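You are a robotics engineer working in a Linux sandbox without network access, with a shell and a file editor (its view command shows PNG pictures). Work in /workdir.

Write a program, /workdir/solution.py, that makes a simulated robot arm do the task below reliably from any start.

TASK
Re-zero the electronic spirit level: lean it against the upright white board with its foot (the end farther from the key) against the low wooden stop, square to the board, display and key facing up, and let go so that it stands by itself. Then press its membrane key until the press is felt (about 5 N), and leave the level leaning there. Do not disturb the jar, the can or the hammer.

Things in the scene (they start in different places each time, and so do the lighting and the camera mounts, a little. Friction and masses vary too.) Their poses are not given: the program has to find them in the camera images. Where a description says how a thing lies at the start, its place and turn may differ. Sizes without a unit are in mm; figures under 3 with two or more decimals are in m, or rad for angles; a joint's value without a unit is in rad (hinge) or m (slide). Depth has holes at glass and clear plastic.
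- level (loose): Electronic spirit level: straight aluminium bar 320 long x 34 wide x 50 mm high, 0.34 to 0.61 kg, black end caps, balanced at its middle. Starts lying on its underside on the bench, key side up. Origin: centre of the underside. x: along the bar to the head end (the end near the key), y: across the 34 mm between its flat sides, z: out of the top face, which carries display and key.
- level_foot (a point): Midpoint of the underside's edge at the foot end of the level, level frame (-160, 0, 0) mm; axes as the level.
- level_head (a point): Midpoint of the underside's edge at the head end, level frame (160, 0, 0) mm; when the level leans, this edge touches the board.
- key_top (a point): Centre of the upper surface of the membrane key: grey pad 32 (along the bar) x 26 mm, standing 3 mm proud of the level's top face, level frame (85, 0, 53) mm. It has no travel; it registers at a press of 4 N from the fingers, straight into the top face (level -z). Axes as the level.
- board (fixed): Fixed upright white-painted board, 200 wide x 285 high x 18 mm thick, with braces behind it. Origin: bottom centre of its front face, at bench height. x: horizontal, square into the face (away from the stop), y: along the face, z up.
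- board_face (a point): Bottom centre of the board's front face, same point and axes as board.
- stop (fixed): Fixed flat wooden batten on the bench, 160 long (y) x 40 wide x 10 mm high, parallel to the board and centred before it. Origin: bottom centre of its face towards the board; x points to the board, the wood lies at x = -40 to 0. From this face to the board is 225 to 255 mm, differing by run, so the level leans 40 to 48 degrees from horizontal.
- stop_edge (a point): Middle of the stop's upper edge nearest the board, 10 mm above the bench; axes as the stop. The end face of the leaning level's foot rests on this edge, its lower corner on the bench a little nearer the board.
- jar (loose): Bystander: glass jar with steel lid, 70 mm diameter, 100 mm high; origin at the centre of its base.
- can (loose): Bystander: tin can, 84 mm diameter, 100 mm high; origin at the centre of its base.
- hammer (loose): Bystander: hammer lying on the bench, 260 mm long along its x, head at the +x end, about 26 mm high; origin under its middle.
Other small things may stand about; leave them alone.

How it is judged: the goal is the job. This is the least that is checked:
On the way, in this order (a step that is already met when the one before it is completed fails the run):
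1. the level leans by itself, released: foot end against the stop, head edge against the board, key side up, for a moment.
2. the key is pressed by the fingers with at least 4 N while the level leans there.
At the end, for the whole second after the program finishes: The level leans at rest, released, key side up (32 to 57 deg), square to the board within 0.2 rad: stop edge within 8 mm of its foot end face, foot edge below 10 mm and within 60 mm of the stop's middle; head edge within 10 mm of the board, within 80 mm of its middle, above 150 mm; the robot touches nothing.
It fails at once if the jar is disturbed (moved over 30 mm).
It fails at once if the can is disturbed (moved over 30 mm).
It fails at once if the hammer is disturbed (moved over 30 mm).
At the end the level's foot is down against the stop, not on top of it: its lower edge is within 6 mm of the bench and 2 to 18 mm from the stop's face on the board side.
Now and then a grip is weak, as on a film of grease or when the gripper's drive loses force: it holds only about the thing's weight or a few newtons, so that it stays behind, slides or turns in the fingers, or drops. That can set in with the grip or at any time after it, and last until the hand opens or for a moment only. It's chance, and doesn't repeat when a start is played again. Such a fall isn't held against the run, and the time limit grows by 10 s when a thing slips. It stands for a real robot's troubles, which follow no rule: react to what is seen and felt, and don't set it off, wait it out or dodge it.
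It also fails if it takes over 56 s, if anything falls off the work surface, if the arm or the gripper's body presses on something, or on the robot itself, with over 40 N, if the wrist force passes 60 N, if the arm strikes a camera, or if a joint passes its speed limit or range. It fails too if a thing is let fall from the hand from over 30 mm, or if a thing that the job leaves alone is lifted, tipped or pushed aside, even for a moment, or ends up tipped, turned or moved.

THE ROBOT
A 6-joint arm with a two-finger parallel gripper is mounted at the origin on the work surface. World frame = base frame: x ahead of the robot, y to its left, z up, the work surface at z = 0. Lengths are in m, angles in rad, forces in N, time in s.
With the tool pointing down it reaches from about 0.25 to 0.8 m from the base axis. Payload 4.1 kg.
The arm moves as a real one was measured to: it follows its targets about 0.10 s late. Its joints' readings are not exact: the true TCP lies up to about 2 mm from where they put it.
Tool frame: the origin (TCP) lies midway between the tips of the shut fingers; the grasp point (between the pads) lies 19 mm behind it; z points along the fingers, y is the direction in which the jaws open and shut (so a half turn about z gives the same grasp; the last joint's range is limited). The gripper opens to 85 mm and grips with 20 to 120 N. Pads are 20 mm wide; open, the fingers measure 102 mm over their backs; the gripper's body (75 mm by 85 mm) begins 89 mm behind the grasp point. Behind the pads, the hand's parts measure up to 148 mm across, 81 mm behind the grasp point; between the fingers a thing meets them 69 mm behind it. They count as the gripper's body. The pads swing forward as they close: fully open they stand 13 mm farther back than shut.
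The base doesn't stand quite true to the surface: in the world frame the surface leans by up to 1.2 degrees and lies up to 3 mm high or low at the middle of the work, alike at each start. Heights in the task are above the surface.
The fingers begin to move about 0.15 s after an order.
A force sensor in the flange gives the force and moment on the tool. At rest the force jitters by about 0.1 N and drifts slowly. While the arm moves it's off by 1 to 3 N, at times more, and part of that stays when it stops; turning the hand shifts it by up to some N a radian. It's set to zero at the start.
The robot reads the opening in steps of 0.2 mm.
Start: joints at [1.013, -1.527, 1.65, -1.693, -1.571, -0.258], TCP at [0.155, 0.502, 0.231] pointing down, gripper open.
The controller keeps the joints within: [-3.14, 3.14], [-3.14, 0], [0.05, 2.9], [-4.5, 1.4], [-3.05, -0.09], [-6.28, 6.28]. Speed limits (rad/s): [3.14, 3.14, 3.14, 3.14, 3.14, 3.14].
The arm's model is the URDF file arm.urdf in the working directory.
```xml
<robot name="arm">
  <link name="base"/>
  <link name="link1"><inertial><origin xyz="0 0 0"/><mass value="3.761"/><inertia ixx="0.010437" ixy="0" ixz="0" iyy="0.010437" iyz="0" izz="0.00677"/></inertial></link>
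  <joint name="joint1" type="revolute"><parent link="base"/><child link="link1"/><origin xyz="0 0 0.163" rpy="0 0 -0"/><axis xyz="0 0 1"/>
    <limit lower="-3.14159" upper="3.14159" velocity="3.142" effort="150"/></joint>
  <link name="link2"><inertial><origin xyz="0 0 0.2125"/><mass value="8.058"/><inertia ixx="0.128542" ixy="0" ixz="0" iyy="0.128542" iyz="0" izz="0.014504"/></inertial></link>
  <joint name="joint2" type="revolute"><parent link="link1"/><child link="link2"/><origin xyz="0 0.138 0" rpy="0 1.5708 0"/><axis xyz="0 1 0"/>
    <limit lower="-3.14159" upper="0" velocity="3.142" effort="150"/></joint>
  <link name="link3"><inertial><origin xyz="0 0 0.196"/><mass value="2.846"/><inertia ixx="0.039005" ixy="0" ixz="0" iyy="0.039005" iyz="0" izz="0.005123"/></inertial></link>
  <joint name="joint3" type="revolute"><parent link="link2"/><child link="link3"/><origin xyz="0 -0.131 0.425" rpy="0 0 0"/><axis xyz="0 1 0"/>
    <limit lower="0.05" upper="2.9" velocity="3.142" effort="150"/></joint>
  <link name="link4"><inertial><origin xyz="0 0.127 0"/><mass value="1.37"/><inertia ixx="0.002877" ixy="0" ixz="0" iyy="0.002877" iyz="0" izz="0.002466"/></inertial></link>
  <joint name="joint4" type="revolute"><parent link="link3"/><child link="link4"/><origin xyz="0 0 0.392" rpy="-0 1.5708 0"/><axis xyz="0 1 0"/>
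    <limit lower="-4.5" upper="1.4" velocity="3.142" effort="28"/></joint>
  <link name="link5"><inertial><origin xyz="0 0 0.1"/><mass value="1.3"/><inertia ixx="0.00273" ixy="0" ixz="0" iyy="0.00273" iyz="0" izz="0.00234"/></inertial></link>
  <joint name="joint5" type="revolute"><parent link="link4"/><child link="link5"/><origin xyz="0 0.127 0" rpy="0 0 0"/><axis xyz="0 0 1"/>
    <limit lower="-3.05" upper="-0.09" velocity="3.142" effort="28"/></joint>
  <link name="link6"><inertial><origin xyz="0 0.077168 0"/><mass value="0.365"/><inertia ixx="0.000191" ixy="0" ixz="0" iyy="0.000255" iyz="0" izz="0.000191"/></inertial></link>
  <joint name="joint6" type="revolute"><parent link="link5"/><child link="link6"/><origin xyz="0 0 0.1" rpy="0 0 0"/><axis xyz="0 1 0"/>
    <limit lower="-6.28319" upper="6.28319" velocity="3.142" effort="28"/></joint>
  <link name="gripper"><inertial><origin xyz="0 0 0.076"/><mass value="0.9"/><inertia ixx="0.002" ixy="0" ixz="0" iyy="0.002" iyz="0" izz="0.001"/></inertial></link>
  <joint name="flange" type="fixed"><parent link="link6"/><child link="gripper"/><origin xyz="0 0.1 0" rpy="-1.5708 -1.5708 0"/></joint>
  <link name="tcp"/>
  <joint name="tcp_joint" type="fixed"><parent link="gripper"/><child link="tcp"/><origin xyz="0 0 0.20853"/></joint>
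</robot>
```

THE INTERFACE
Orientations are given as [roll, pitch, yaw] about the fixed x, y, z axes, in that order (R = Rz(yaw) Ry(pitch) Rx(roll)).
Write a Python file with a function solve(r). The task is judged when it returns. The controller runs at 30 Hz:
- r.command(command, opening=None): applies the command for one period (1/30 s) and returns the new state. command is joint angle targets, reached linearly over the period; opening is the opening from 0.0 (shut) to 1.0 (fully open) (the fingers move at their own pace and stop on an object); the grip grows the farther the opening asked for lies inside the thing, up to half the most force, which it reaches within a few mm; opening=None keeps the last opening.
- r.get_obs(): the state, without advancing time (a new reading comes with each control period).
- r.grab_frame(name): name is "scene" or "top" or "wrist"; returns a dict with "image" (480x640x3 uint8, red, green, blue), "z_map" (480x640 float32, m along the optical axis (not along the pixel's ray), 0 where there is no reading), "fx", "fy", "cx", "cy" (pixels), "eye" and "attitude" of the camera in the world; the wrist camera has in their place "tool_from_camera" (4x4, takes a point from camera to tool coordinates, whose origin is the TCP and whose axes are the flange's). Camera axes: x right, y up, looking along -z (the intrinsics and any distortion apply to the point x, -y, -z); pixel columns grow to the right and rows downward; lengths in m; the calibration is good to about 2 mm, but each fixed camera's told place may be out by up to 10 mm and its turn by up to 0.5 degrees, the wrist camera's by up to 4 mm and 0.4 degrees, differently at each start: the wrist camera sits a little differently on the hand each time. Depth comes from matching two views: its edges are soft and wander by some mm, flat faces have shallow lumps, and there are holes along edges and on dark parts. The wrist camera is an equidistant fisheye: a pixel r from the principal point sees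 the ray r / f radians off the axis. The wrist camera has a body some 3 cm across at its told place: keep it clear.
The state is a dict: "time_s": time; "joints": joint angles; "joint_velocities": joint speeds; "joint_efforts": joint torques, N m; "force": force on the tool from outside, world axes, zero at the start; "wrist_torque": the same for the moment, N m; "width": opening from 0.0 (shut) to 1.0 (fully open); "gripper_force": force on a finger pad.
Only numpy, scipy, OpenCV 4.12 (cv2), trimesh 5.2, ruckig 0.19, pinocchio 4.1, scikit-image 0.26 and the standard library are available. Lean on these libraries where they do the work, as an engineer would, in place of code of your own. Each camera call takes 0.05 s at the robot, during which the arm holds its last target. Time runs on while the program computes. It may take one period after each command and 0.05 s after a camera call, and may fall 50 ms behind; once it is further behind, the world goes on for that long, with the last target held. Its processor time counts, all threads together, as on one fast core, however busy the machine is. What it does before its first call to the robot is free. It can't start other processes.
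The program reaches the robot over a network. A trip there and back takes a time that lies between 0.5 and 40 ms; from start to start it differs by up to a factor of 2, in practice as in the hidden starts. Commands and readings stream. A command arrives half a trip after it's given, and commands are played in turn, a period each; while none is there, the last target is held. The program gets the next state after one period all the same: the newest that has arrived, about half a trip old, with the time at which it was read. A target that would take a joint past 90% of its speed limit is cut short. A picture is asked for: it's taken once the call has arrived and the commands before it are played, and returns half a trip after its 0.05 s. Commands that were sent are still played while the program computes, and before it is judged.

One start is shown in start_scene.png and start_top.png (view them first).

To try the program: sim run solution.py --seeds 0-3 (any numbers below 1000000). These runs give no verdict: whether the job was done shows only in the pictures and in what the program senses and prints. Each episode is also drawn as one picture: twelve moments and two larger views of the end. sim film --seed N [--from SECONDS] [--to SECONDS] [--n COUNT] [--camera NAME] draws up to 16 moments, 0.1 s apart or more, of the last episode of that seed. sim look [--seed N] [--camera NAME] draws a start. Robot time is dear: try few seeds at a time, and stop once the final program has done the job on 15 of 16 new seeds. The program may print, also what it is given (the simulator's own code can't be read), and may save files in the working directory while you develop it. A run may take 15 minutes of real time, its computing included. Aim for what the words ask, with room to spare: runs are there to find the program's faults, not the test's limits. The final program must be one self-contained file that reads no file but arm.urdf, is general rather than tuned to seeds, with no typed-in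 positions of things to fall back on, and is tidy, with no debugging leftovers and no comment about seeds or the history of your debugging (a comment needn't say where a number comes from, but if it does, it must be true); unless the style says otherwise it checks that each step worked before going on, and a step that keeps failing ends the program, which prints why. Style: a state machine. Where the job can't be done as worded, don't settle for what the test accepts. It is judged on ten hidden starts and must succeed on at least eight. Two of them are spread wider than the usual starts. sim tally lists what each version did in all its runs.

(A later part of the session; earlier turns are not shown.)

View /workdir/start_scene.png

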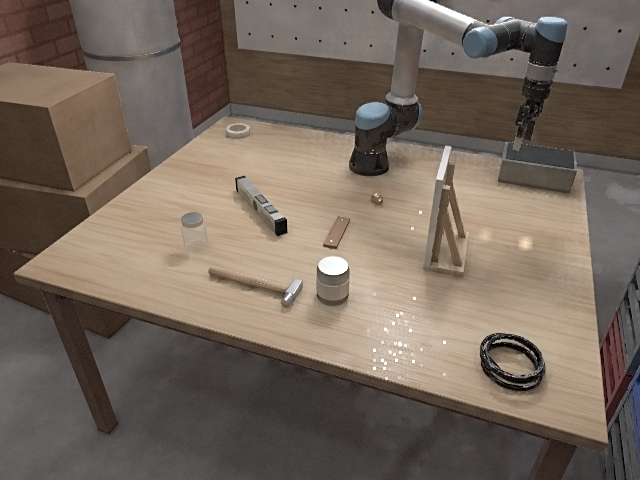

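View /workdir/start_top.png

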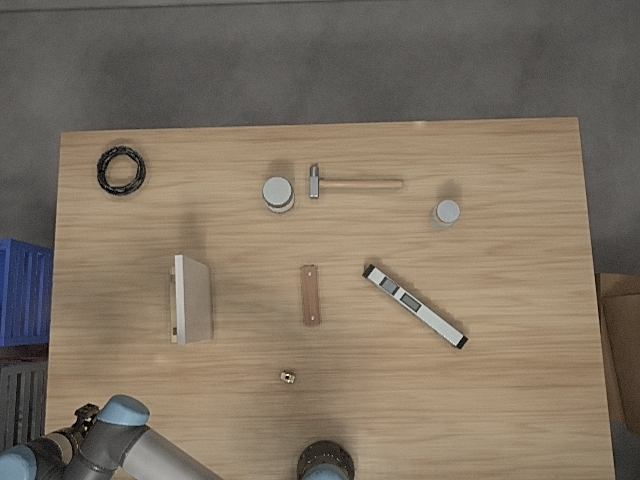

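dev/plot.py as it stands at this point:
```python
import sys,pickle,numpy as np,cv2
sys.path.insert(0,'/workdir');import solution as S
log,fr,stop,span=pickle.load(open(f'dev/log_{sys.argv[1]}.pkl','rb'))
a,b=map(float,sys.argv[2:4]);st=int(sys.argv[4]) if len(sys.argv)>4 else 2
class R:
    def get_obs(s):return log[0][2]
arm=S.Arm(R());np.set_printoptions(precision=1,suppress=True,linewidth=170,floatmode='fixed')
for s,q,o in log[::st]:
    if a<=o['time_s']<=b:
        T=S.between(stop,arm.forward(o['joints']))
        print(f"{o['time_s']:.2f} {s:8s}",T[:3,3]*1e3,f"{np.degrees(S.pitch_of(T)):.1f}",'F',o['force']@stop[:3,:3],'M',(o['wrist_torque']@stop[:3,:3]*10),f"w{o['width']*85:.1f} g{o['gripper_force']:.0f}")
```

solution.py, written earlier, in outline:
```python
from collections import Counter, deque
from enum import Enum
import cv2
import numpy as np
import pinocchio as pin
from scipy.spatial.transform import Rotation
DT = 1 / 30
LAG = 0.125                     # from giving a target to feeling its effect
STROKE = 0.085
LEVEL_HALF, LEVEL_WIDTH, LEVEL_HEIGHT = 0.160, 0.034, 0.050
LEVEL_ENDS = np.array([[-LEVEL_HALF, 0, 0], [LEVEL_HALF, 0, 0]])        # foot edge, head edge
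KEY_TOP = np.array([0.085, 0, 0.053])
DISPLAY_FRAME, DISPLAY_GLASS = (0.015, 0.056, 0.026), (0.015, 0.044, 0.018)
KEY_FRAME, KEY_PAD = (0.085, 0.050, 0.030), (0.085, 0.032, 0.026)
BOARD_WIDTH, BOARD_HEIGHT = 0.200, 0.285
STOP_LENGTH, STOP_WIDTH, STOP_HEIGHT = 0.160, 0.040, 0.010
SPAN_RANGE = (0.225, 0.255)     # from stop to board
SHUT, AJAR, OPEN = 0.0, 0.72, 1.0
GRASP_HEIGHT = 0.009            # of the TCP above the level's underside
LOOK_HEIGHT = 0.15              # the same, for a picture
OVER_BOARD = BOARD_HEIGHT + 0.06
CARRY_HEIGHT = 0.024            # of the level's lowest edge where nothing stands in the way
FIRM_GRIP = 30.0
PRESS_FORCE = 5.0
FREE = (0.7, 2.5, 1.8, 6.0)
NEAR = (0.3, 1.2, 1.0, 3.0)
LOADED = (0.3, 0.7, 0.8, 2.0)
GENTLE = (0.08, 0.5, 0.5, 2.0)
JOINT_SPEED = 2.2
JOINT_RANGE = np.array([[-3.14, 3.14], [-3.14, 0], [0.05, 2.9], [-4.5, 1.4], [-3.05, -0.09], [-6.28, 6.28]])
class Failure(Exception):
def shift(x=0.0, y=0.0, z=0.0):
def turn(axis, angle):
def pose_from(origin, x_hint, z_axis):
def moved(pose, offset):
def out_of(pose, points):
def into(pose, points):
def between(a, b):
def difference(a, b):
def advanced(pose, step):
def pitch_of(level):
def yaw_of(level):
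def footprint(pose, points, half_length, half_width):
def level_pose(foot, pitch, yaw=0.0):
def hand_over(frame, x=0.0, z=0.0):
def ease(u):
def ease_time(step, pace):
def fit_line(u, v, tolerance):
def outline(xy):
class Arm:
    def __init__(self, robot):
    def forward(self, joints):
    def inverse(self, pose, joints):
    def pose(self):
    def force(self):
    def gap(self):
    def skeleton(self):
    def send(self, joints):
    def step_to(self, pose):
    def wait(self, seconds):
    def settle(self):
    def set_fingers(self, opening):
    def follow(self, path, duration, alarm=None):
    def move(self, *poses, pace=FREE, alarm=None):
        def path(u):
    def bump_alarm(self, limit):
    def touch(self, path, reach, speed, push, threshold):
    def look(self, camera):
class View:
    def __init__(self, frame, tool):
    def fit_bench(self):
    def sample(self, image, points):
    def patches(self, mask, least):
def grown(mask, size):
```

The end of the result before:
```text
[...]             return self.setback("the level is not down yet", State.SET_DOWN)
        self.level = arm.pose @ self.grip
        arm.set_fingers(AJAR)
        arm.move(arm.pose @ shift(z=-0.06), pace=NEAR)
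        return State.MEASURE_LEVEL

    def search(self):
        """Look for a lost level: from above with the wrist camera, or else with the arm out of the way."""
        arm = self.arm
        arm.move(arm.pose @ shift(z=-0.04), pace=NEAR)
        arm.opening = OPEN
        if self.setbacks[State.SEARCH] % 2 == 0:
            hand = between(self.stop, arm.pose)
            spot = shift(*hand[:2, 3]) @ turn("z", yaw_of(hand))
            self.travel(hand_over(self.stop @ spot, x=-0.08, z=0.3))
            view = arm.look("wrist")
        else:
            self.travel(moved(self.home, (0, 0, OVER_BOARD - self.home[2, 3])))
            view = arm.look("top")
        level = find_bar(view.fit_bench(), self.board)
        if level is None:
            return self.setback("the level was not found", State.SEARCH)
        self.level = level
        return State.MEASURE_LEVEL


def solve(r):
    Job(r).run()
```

```bash
cd /workdir && python dev/plot.py 42216 35.8 39.7 2; python dev/plot.py 42216 6.7 9.2 3; python - <<'E'
import sys,pickle,numpy as np
sys.path.insert(0,'/workdir');import solution as S
log,fr,stop,span=pickle.load(open('dev/log_42216.pkl','rb'))
class R:
    def get_obs(s):return log[0][2]
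arm=S.Arm(R());g=np.linalg.inv(S.hand_over(np.eye(4),0,.009))
for st,n,f,o in fr:
    if n=='wrist' and st in('grasp','lift','carry','tilt','seat','recover','set_down'):
        v=S.View(f,arm.forward(o['joints']));l=S.fit_level(v,v.tool@g,True);h=S.between(l,v.tool)
        print(st,o['time_s'],(h[:3,3]*1e3).round(1),np.degrees(S.pitch_of(h)).round(2),(S.out_of(S.between(stop,l),S.LEVEL_ENDS)*1e3).round(1).tolist())
E
```

```text
35.84 tilt     [113.8   0.2 155.2] 52.1 F [ 0.2  0.0 -5.8] M [-0.1 26.6  0.0] w31.9 g60
35.98 seat     [113.8   0.2 155.2] 52.1 F [ 0.4  0.0 -5.7] M [-0.1 26.5  0.1] w31.9 g60
36.04 seat     [113.8   0.2 154.7] 52.1 F [ 0.6 -0.2 -5.1] M [-0.1 25.6  0.1] w31.9 g60
36.11 seat     [113.8   0.1 152.6] 52.1 F [ 0.7  0.2 -5.0] M [-0.0 25.4  0.1] w31.9 g60
36.17 seat     [113.8   0.1 148.6] 52.1 F [ 1.1 -0.4 -5.1] M [-0.2 26.3 -0.2] w31.9 g60
36.24 seat     [113.8   0.2 143.9] 52.1 F [ 0.6  0.1 -6.0] M [-0.0 27.4 -0.0] w31.9 g60
36.31 seat     [113.8   0.3 140.3] 52.1 F [ 1.1 -0.5 -6.1] M [-0.1 28.0  0.1] w31.9 g60
36.38 seat     [113.9   0.3 138.6] 52.1 F [ 1.0  0.0 -6.2] M [ 0.0 27.5  0.1] w31.9 g60
36.44 seat     [113.8   0.2 138.1] 52.1 F [ 1.1  0.3 -5.9] M [-0.2 26.8 -0.1] w31.9 g60
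36.51 seat     [113.8   0.2 138.0] 52.1 F [ 0.9 -0.0 -5.7] M [-0.0 26.7  0.0] w31.9 g60
36.58 seat     [113.8   0.2 137.9] 52.1 F [ 1.1  0.0 -5.7] M [-0.0 26.3 -0.1] w31.9 g60
36.64 seat     [113.8   0.2 137.6] 52.1 F [ 0.6 -0.2 -6.0] M [-0.1 26.5  0.1] w31.9 g60
36.71 seat     [113.8   0.2 137.1] 52.1 F [ 0.9 -0.3 -5.7] M [ 0.0 26.8  0.0] w31.9 g60
36.77 seat     [113.8   0.2 136.5] 52.1 F [ 0.5  0.1 -5.7] M [-0.1 26.7  0.1] w31.9 g60
36.84 seat     [113.8   0.2 135.9] 52.1 F [ 1.1 -0.1 -5.5] M [ 0.0 26.6  0.1] w31.9 g60
36.91 seat     [113.8   0.2 135.3] 52.1 F [ 1.0 -0.1 -5.5] M [-0.1 26.7 -0.0] w31.9 g60
36.98 seat     [113.8   0.2 134.7] 52.1 F [ 1.1 -0.0 -5.4] M [-0.1 26.7  0.1] w31.9 g60
37.04 seat     [113.8   0.2 134.1] 52.1 F [ 0.6 -0.3 -5.6] M [-0.1 26.7 -0.0] w31.9 g60
37.11 seat     [113.8   0.2 133.5] 52.1 F [ 0.4 -0.3 -5.9] M [ 0.0 26.7  0.2] w31.9 g60
37.17 seat     [113.8   0.2 132.9] 52.1 F [ 0.6 -0.1 -5.3] M [ 0.1 26.8  0.1] w31.9 g60
37.24 seat     [113.8   0.2 132.3] 52.1 F [ 0.6 -0.3 -5.3] M [ 0.0 26.7  0.0] w31.9 g60
37.31 seat     [113.8   0.2 131.7] 52.1 F [ 0.7 -0.0 -4.9] M [ 0.0 26.7  0.1] w31.9 g60
37.38 seat     [113.8   0.2 131.1] 52.1 F [ 0.4 -0.4 -4.1] M [-0.2 24.1 -0.0] w31.9 g60
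37.44 seat     [113.8   0.2 130.5] 52.1 F [ 0.9 -0.1 -4.5] M [ 0.0 24.9  0.1] w31.9 g60
37.51 seat     [113.8   0.2 129.9] 52.1 F [ 0.7 -0.0 -4.5] M [-0.1 24.8  0.1] w31.9 g60
37.58 seat     [113.9   0.2 129.3] 52.1 F [ 0.4  0.1 -4.7] M [ 0.0 24.8  0.0] w31.9 g60
37.64 seat     [113.8   0.2 128.7] 52.1 F [ 0.9  0.3 -5.0] M [-0.1 25.0  0.0] w31.9 g60
37.71 seat     [113.8   0.2 128.1] 52.1 F [ 1.1 -0.0 -4.5] M [-0.0 25.1 -0.0] w31.9 g60
37.77 seat     [113.8   0.2 127.5] 52.1 F [ 1.0 -0.0 -4.7] M [-0.2 25.0  0.1] w31.9 g60
37.84 seat     [113.9   0.1 127.0] 52.1 F [ 3.2 -0.1 -0.0] M [ 0.6 11.4  0.1] w31.9 g60
37.91 seat     [114.2   0.1 126.8] 52.1 F [ 4.2 -0.7  0.3] M [-0.2  8.8 -0.2] w31.9 g60
37.98 seat     [114.0   0.2 127.3] 52.1 F [ 0.8 -0.6 -5.0] M [-0.0 25.1  0.1] w31.9 g60
38.04 seat     [113.8   0.2 127.6] 52.1 F [ 0.7 -0.2 -5.6] M [ 0.0 26.4 -0.1] w31.9 g60
38.11 seat     [113.8   0.2 127.7] 52.1 F [ 0.9 -0.5 -5.8] M [-0.1 26.6 -0.1] w31.9 g60
38.17 seat     [113.7   0.2 127.7] 52.1 F [ 1.2 -0.3 -5.5] M [-0.1 26.6  0.1] w31.9 g60
38.24 seat     [113.4   0.2 127.7] 52.1 F [ 1.5 -0.4 -5.4] M [ 0.2 25.3  0.1] w31.9 g60
38.31 seat     [113.0   0.2 127.8] 52.1 F [ 2.8  0.0 -3.0] M [ 0.5 17.4  0.0] w31.9 g60
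38.38 seat     [112.6   0.2 127.9] 52.1 F [ 4.6 -0.0 -1.3] M [0.6 8.5 0.2] w31.9 g60
38.44 seat     [112.8   0.1 127.9] 52.1 F [ 2.8 -0.5 -3.6] M [-0.1 16.4 -0.2] w31.9 g60
38.51 seat     [113.3   0.2 127.8] 52.1 F [ 1.9 -0.5 -5.1] M [-0.4 23.8 -0.2] w31.9 g60
38.58 seat     [113.4   0.2 127.8] 52.1 F [ 1.1 -0.3 -5.3] M [-0.3 25.3 -0.2] w31.9 g60
38.64 seat     [113.5   0.2 127.8] 52.1 F [ 0.9 -0.2 -5.1] M [-0.3 25.3 -0.1] w31.9 g60
38.71 seat     [113.5   0.2 127.7] 52.1 F [ 0.7 -0.8 -4.9] M [-0.3 25.2  0.0] w31.9 g60
38.77 seat     [113.8   0.1 127.4] 51.9 F [ 0.5 -0.4 -5.7] M [ 0.0 24.6  0.2] w31.9 g60
38.84 seat     [114.7   0.2 126.4] 51.3 F [ 0.7 -0.2 -4.8] M [ 0.0 24.3  0.1] w31.9 g60
38.91 seat     [116.3   0.2 124.9] 50.4 F [ 1.0  0.3 -5.5] M [-0.1 25.0 -0.2] w31.9 g60
38.98 seat     [118.1   0.2 123.1] 49.3 F [-3.9 -0.1 -6.4] M [-0.5 30.5 -0.6] w31.9 g60
39.04 seat     [119.3  -0.1 121.9] 48.3 F [-18.0   5.8  11.0] M [11.6 20.8 12.2] w31.9 g64
39.11 seat     [120.3  -0.2 121.0] 47.6 F [-17.8   6.0  12.5] M [13.1 20.7 13.3] w31.9 g67
39.17 seat     [120.7  -0.3 120.6] 47.4 F [-17.9   6.0  13.5] M [13.1 19.6 13.0] w31.9 g68
39.24 seat     [120.8  -0.3 120.5] 47.3 F [-18.1   5.9  14.5] M [13.4 18.2 13.6] w31.9 g68
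39.31 seat     [120.8  -0.3 120.5] 47.3 F [-17.2   5.7  13.9] M [13.1 17.4 13.2] w31.9 g68
39.38 recover  [120.8  -0.3 120.5] 47.3 F [-17.4   5.7  14.5] M [13.3 16.1 13.5] w31.9 g68
39.44 recover  [120.8  -0.3 120.5] 47.3 F [-17.5   5.9  14.8] M [13.4 15.8 13.5] w31.9 g68
39.51 recover  [120.8  -0.4 120.5] 47.3 F [-17.3   6.0  14.8] M [13.1 15.7 13.6] w31.9 g68
39.64 release  [120.8  -0.4 120.5] 47.3 F [-17.5   5.9  15.0] M [13.2 15.7 13.6] w31.9 g68
6.73 grasp    [-278.6   75.0   10.7] -0.1 F [1.5 0.9 6.8] M [ 3.3 -3.2 -0.2] w31.9 g60
6.83 grasp    [-278.5   75.0   10.7] -0.1 F [1.2 1.1 5.9] M [ 2.0 -2.1 -0.2] w31.9 g60
7.04 lift     [-278.5   75.0   10.6] -0.1 F [-0.3 -0.5  2.3] M [-1.2  1.8 -0.3] w32.5 g40
7.14 lift     [-278.1   75.2   11.4] -0.0 F [-0.2 -0.6 -3.3] M [-2.0  0.8 -0.1] w32.5 g38
7.24 lift     [-278.1   75.3   16.5] -0.0 F [ 0.1 -0.4 -3.7] M [-1.9  0.5 -0.0] w32.5 g33
7.34 lift     [-278.2   75.3   24.7] -0.0 F [ 0.6  1.0 -2.0] M [ 0.4 -0.1 -0.1] w32.5 g27
7.44 lift     [-278.3   75.2   31.1] -0.1 F [ 0.0  0.7 -2.8] M [ 1.5 -0.1 -0.1] w31.7 g38
7.54 lift     [-278.3   75.2   32.9] -0.1 F [ 0.1  0.3 -3.2] M [ 0.1  0.8 -0.2] w31.5 g39
7.64 lift     [-278.3   75.2   33.1] -0.1 F [-0.2  0.1 -3.1] M [-0.9  1.7 -0.2] w31.5 g39
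7.81 recover  [-278.3   75.2   33.2] -0.1 F [-0.4 -0.3 -3.5] M [-1.3  2.3 -0.1] w31.5 g39
7.91 recover  [-278.3   75.2   33.2] -0.1 F [-0.5 -0.0 -3.4] M [-1.4  2.1 -0.1] w31.5 g39
8.07 set_down [-278.3   75.2   33.2] -0.0 F [-0.0 -0.7 -3.0] M [-2.3  1.3 -0.1] w31.5 g39
8.18 set_down [-278.2   75.2   33.2] -0.0 F [ 0.3 -0.8 -1.9] M [-2.6  0.0 -0.2] w31.5 g39
8.28 set_down [-278.2   75.3   33.2] 0.0 F [ 0.4 -1.2 -2.0] M [-2.6 -0.3 -0.0] w31.5 g39
8.43 set_down [-278.2   75.3   33.2] 0.0 F [ 0.4 -1.0 -1.6] M [-2.3 -0.3 -0.2] w31.5 g39
8.53 set_down [-278.3   75.2   33.0] -0.0 F [ 1.3 -0.2  2.2] M [-0.7 -3.2 -0.3] w31.5 g40
8.63 set_down [-278.3   75.3   33.1] 0.0 F [-0.0 -0.2 -3.1] M [-1.5  1.4 -0.1] w31.5 g39
8.73 set_down [-278.2   75.3   33.2] 0.0 F [ 0.5 -0.0 -0.0] M [-0.1  0.3  0.0] w41.1 g0
8.83 set_down [-278.4   75.3   33.3] -0.0 F [ 0.4  0.0 -0.2] M [-0.1  0.3  0.0] w56.1 g0
8.93 set_down [-278.4   75.3   33.3] -0.0 F [ 0.3  0.3 -0.4] M [-0.1  0.1 -0.0] w61.2 g0
9.03 set_down [-278.3   75.3   33.3] -0.0 F [ 0.3  0.1 -0.5] M [-0.1  0.2  0.0] w61.2 g0
9.13 set_down [-278.2   75.4   35.0] 0.0 F [ 0.3 -0.3 -1.7] M [-0.0  0.2 -0.2] w61.2 g0
grasp 6.925 [-0.6  1.   9.2] -0.09 [[-435.9, 100.2, 1.4], [-120.3, 47.8, 1.4]]
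lift 7.7083 [-0.   1.  31.6] -0.02 [[-436.3, 100.6, 1.7], [-120.6, 48.2, 1.5]]
recover 7.975 [-0.   1.  31.6] -0.01 [[-436.3, 100.6, 1.7], [-120.6, 48.1, 1.5]]
set_down 8.4 [ 0.   1.  31.6] 0.06 [[-436.3, 100.5, 1.8], [-120.6, 48.1, 1.5]]
grasp 12.225 [-0.5  1.5  9.3] -0.03 [[-436.2, 99.3, 1.6], [-120.5, 47.2, 1.4]]
lift 12.9583 [-0.5  1.5  9.3] 0.03 [[-435.7, 99.7, 23.6], [-119.9, 47.6, 23.6]]
carry 15.3167 [-0.5  1.5  9.3] 0.03 [[-114.8, -1.1, 23.6], [205.2, -1.1, 23.7]]
tilt 17.7667 [-0.4  1.5  9.3] 0.13 [[22.6, -1.3, 23.8], [220.1, -1.3, 275.6]]
seat 22.8333 [-0.7  1.   9.3] -0.27 [[10.9, -0.8, 0.5], [236.1, -0.9, 227.9]]
grasp 33.5917 [-0.5  1.5  9.3] -0.06 [[10.2, -1.6, 0.2], [236.1, -2.0, 226.8]]
lift 34.35 [-0.4  1.   9.4] 0.08 [[-1.9, -0.8, 23.8], [224.5, -1.2, 250.0]]
carry 35.0417 [-0.4  1.   9.3] 0.09 [[-21.4, -0.7, 23.7], [205.0, -0.8, 249.9]]
tilt 35.9083 [-0.3  1.   9.4] 0.3 [[22.4, -0.8, 23.9], [220.4, -0.8, 275.3]]
recover 39.575 [2.5 1.5 7.1] 1.98 [[11.5, -1.9, 0.0], [236.6, -1.8, 227.5]]
```

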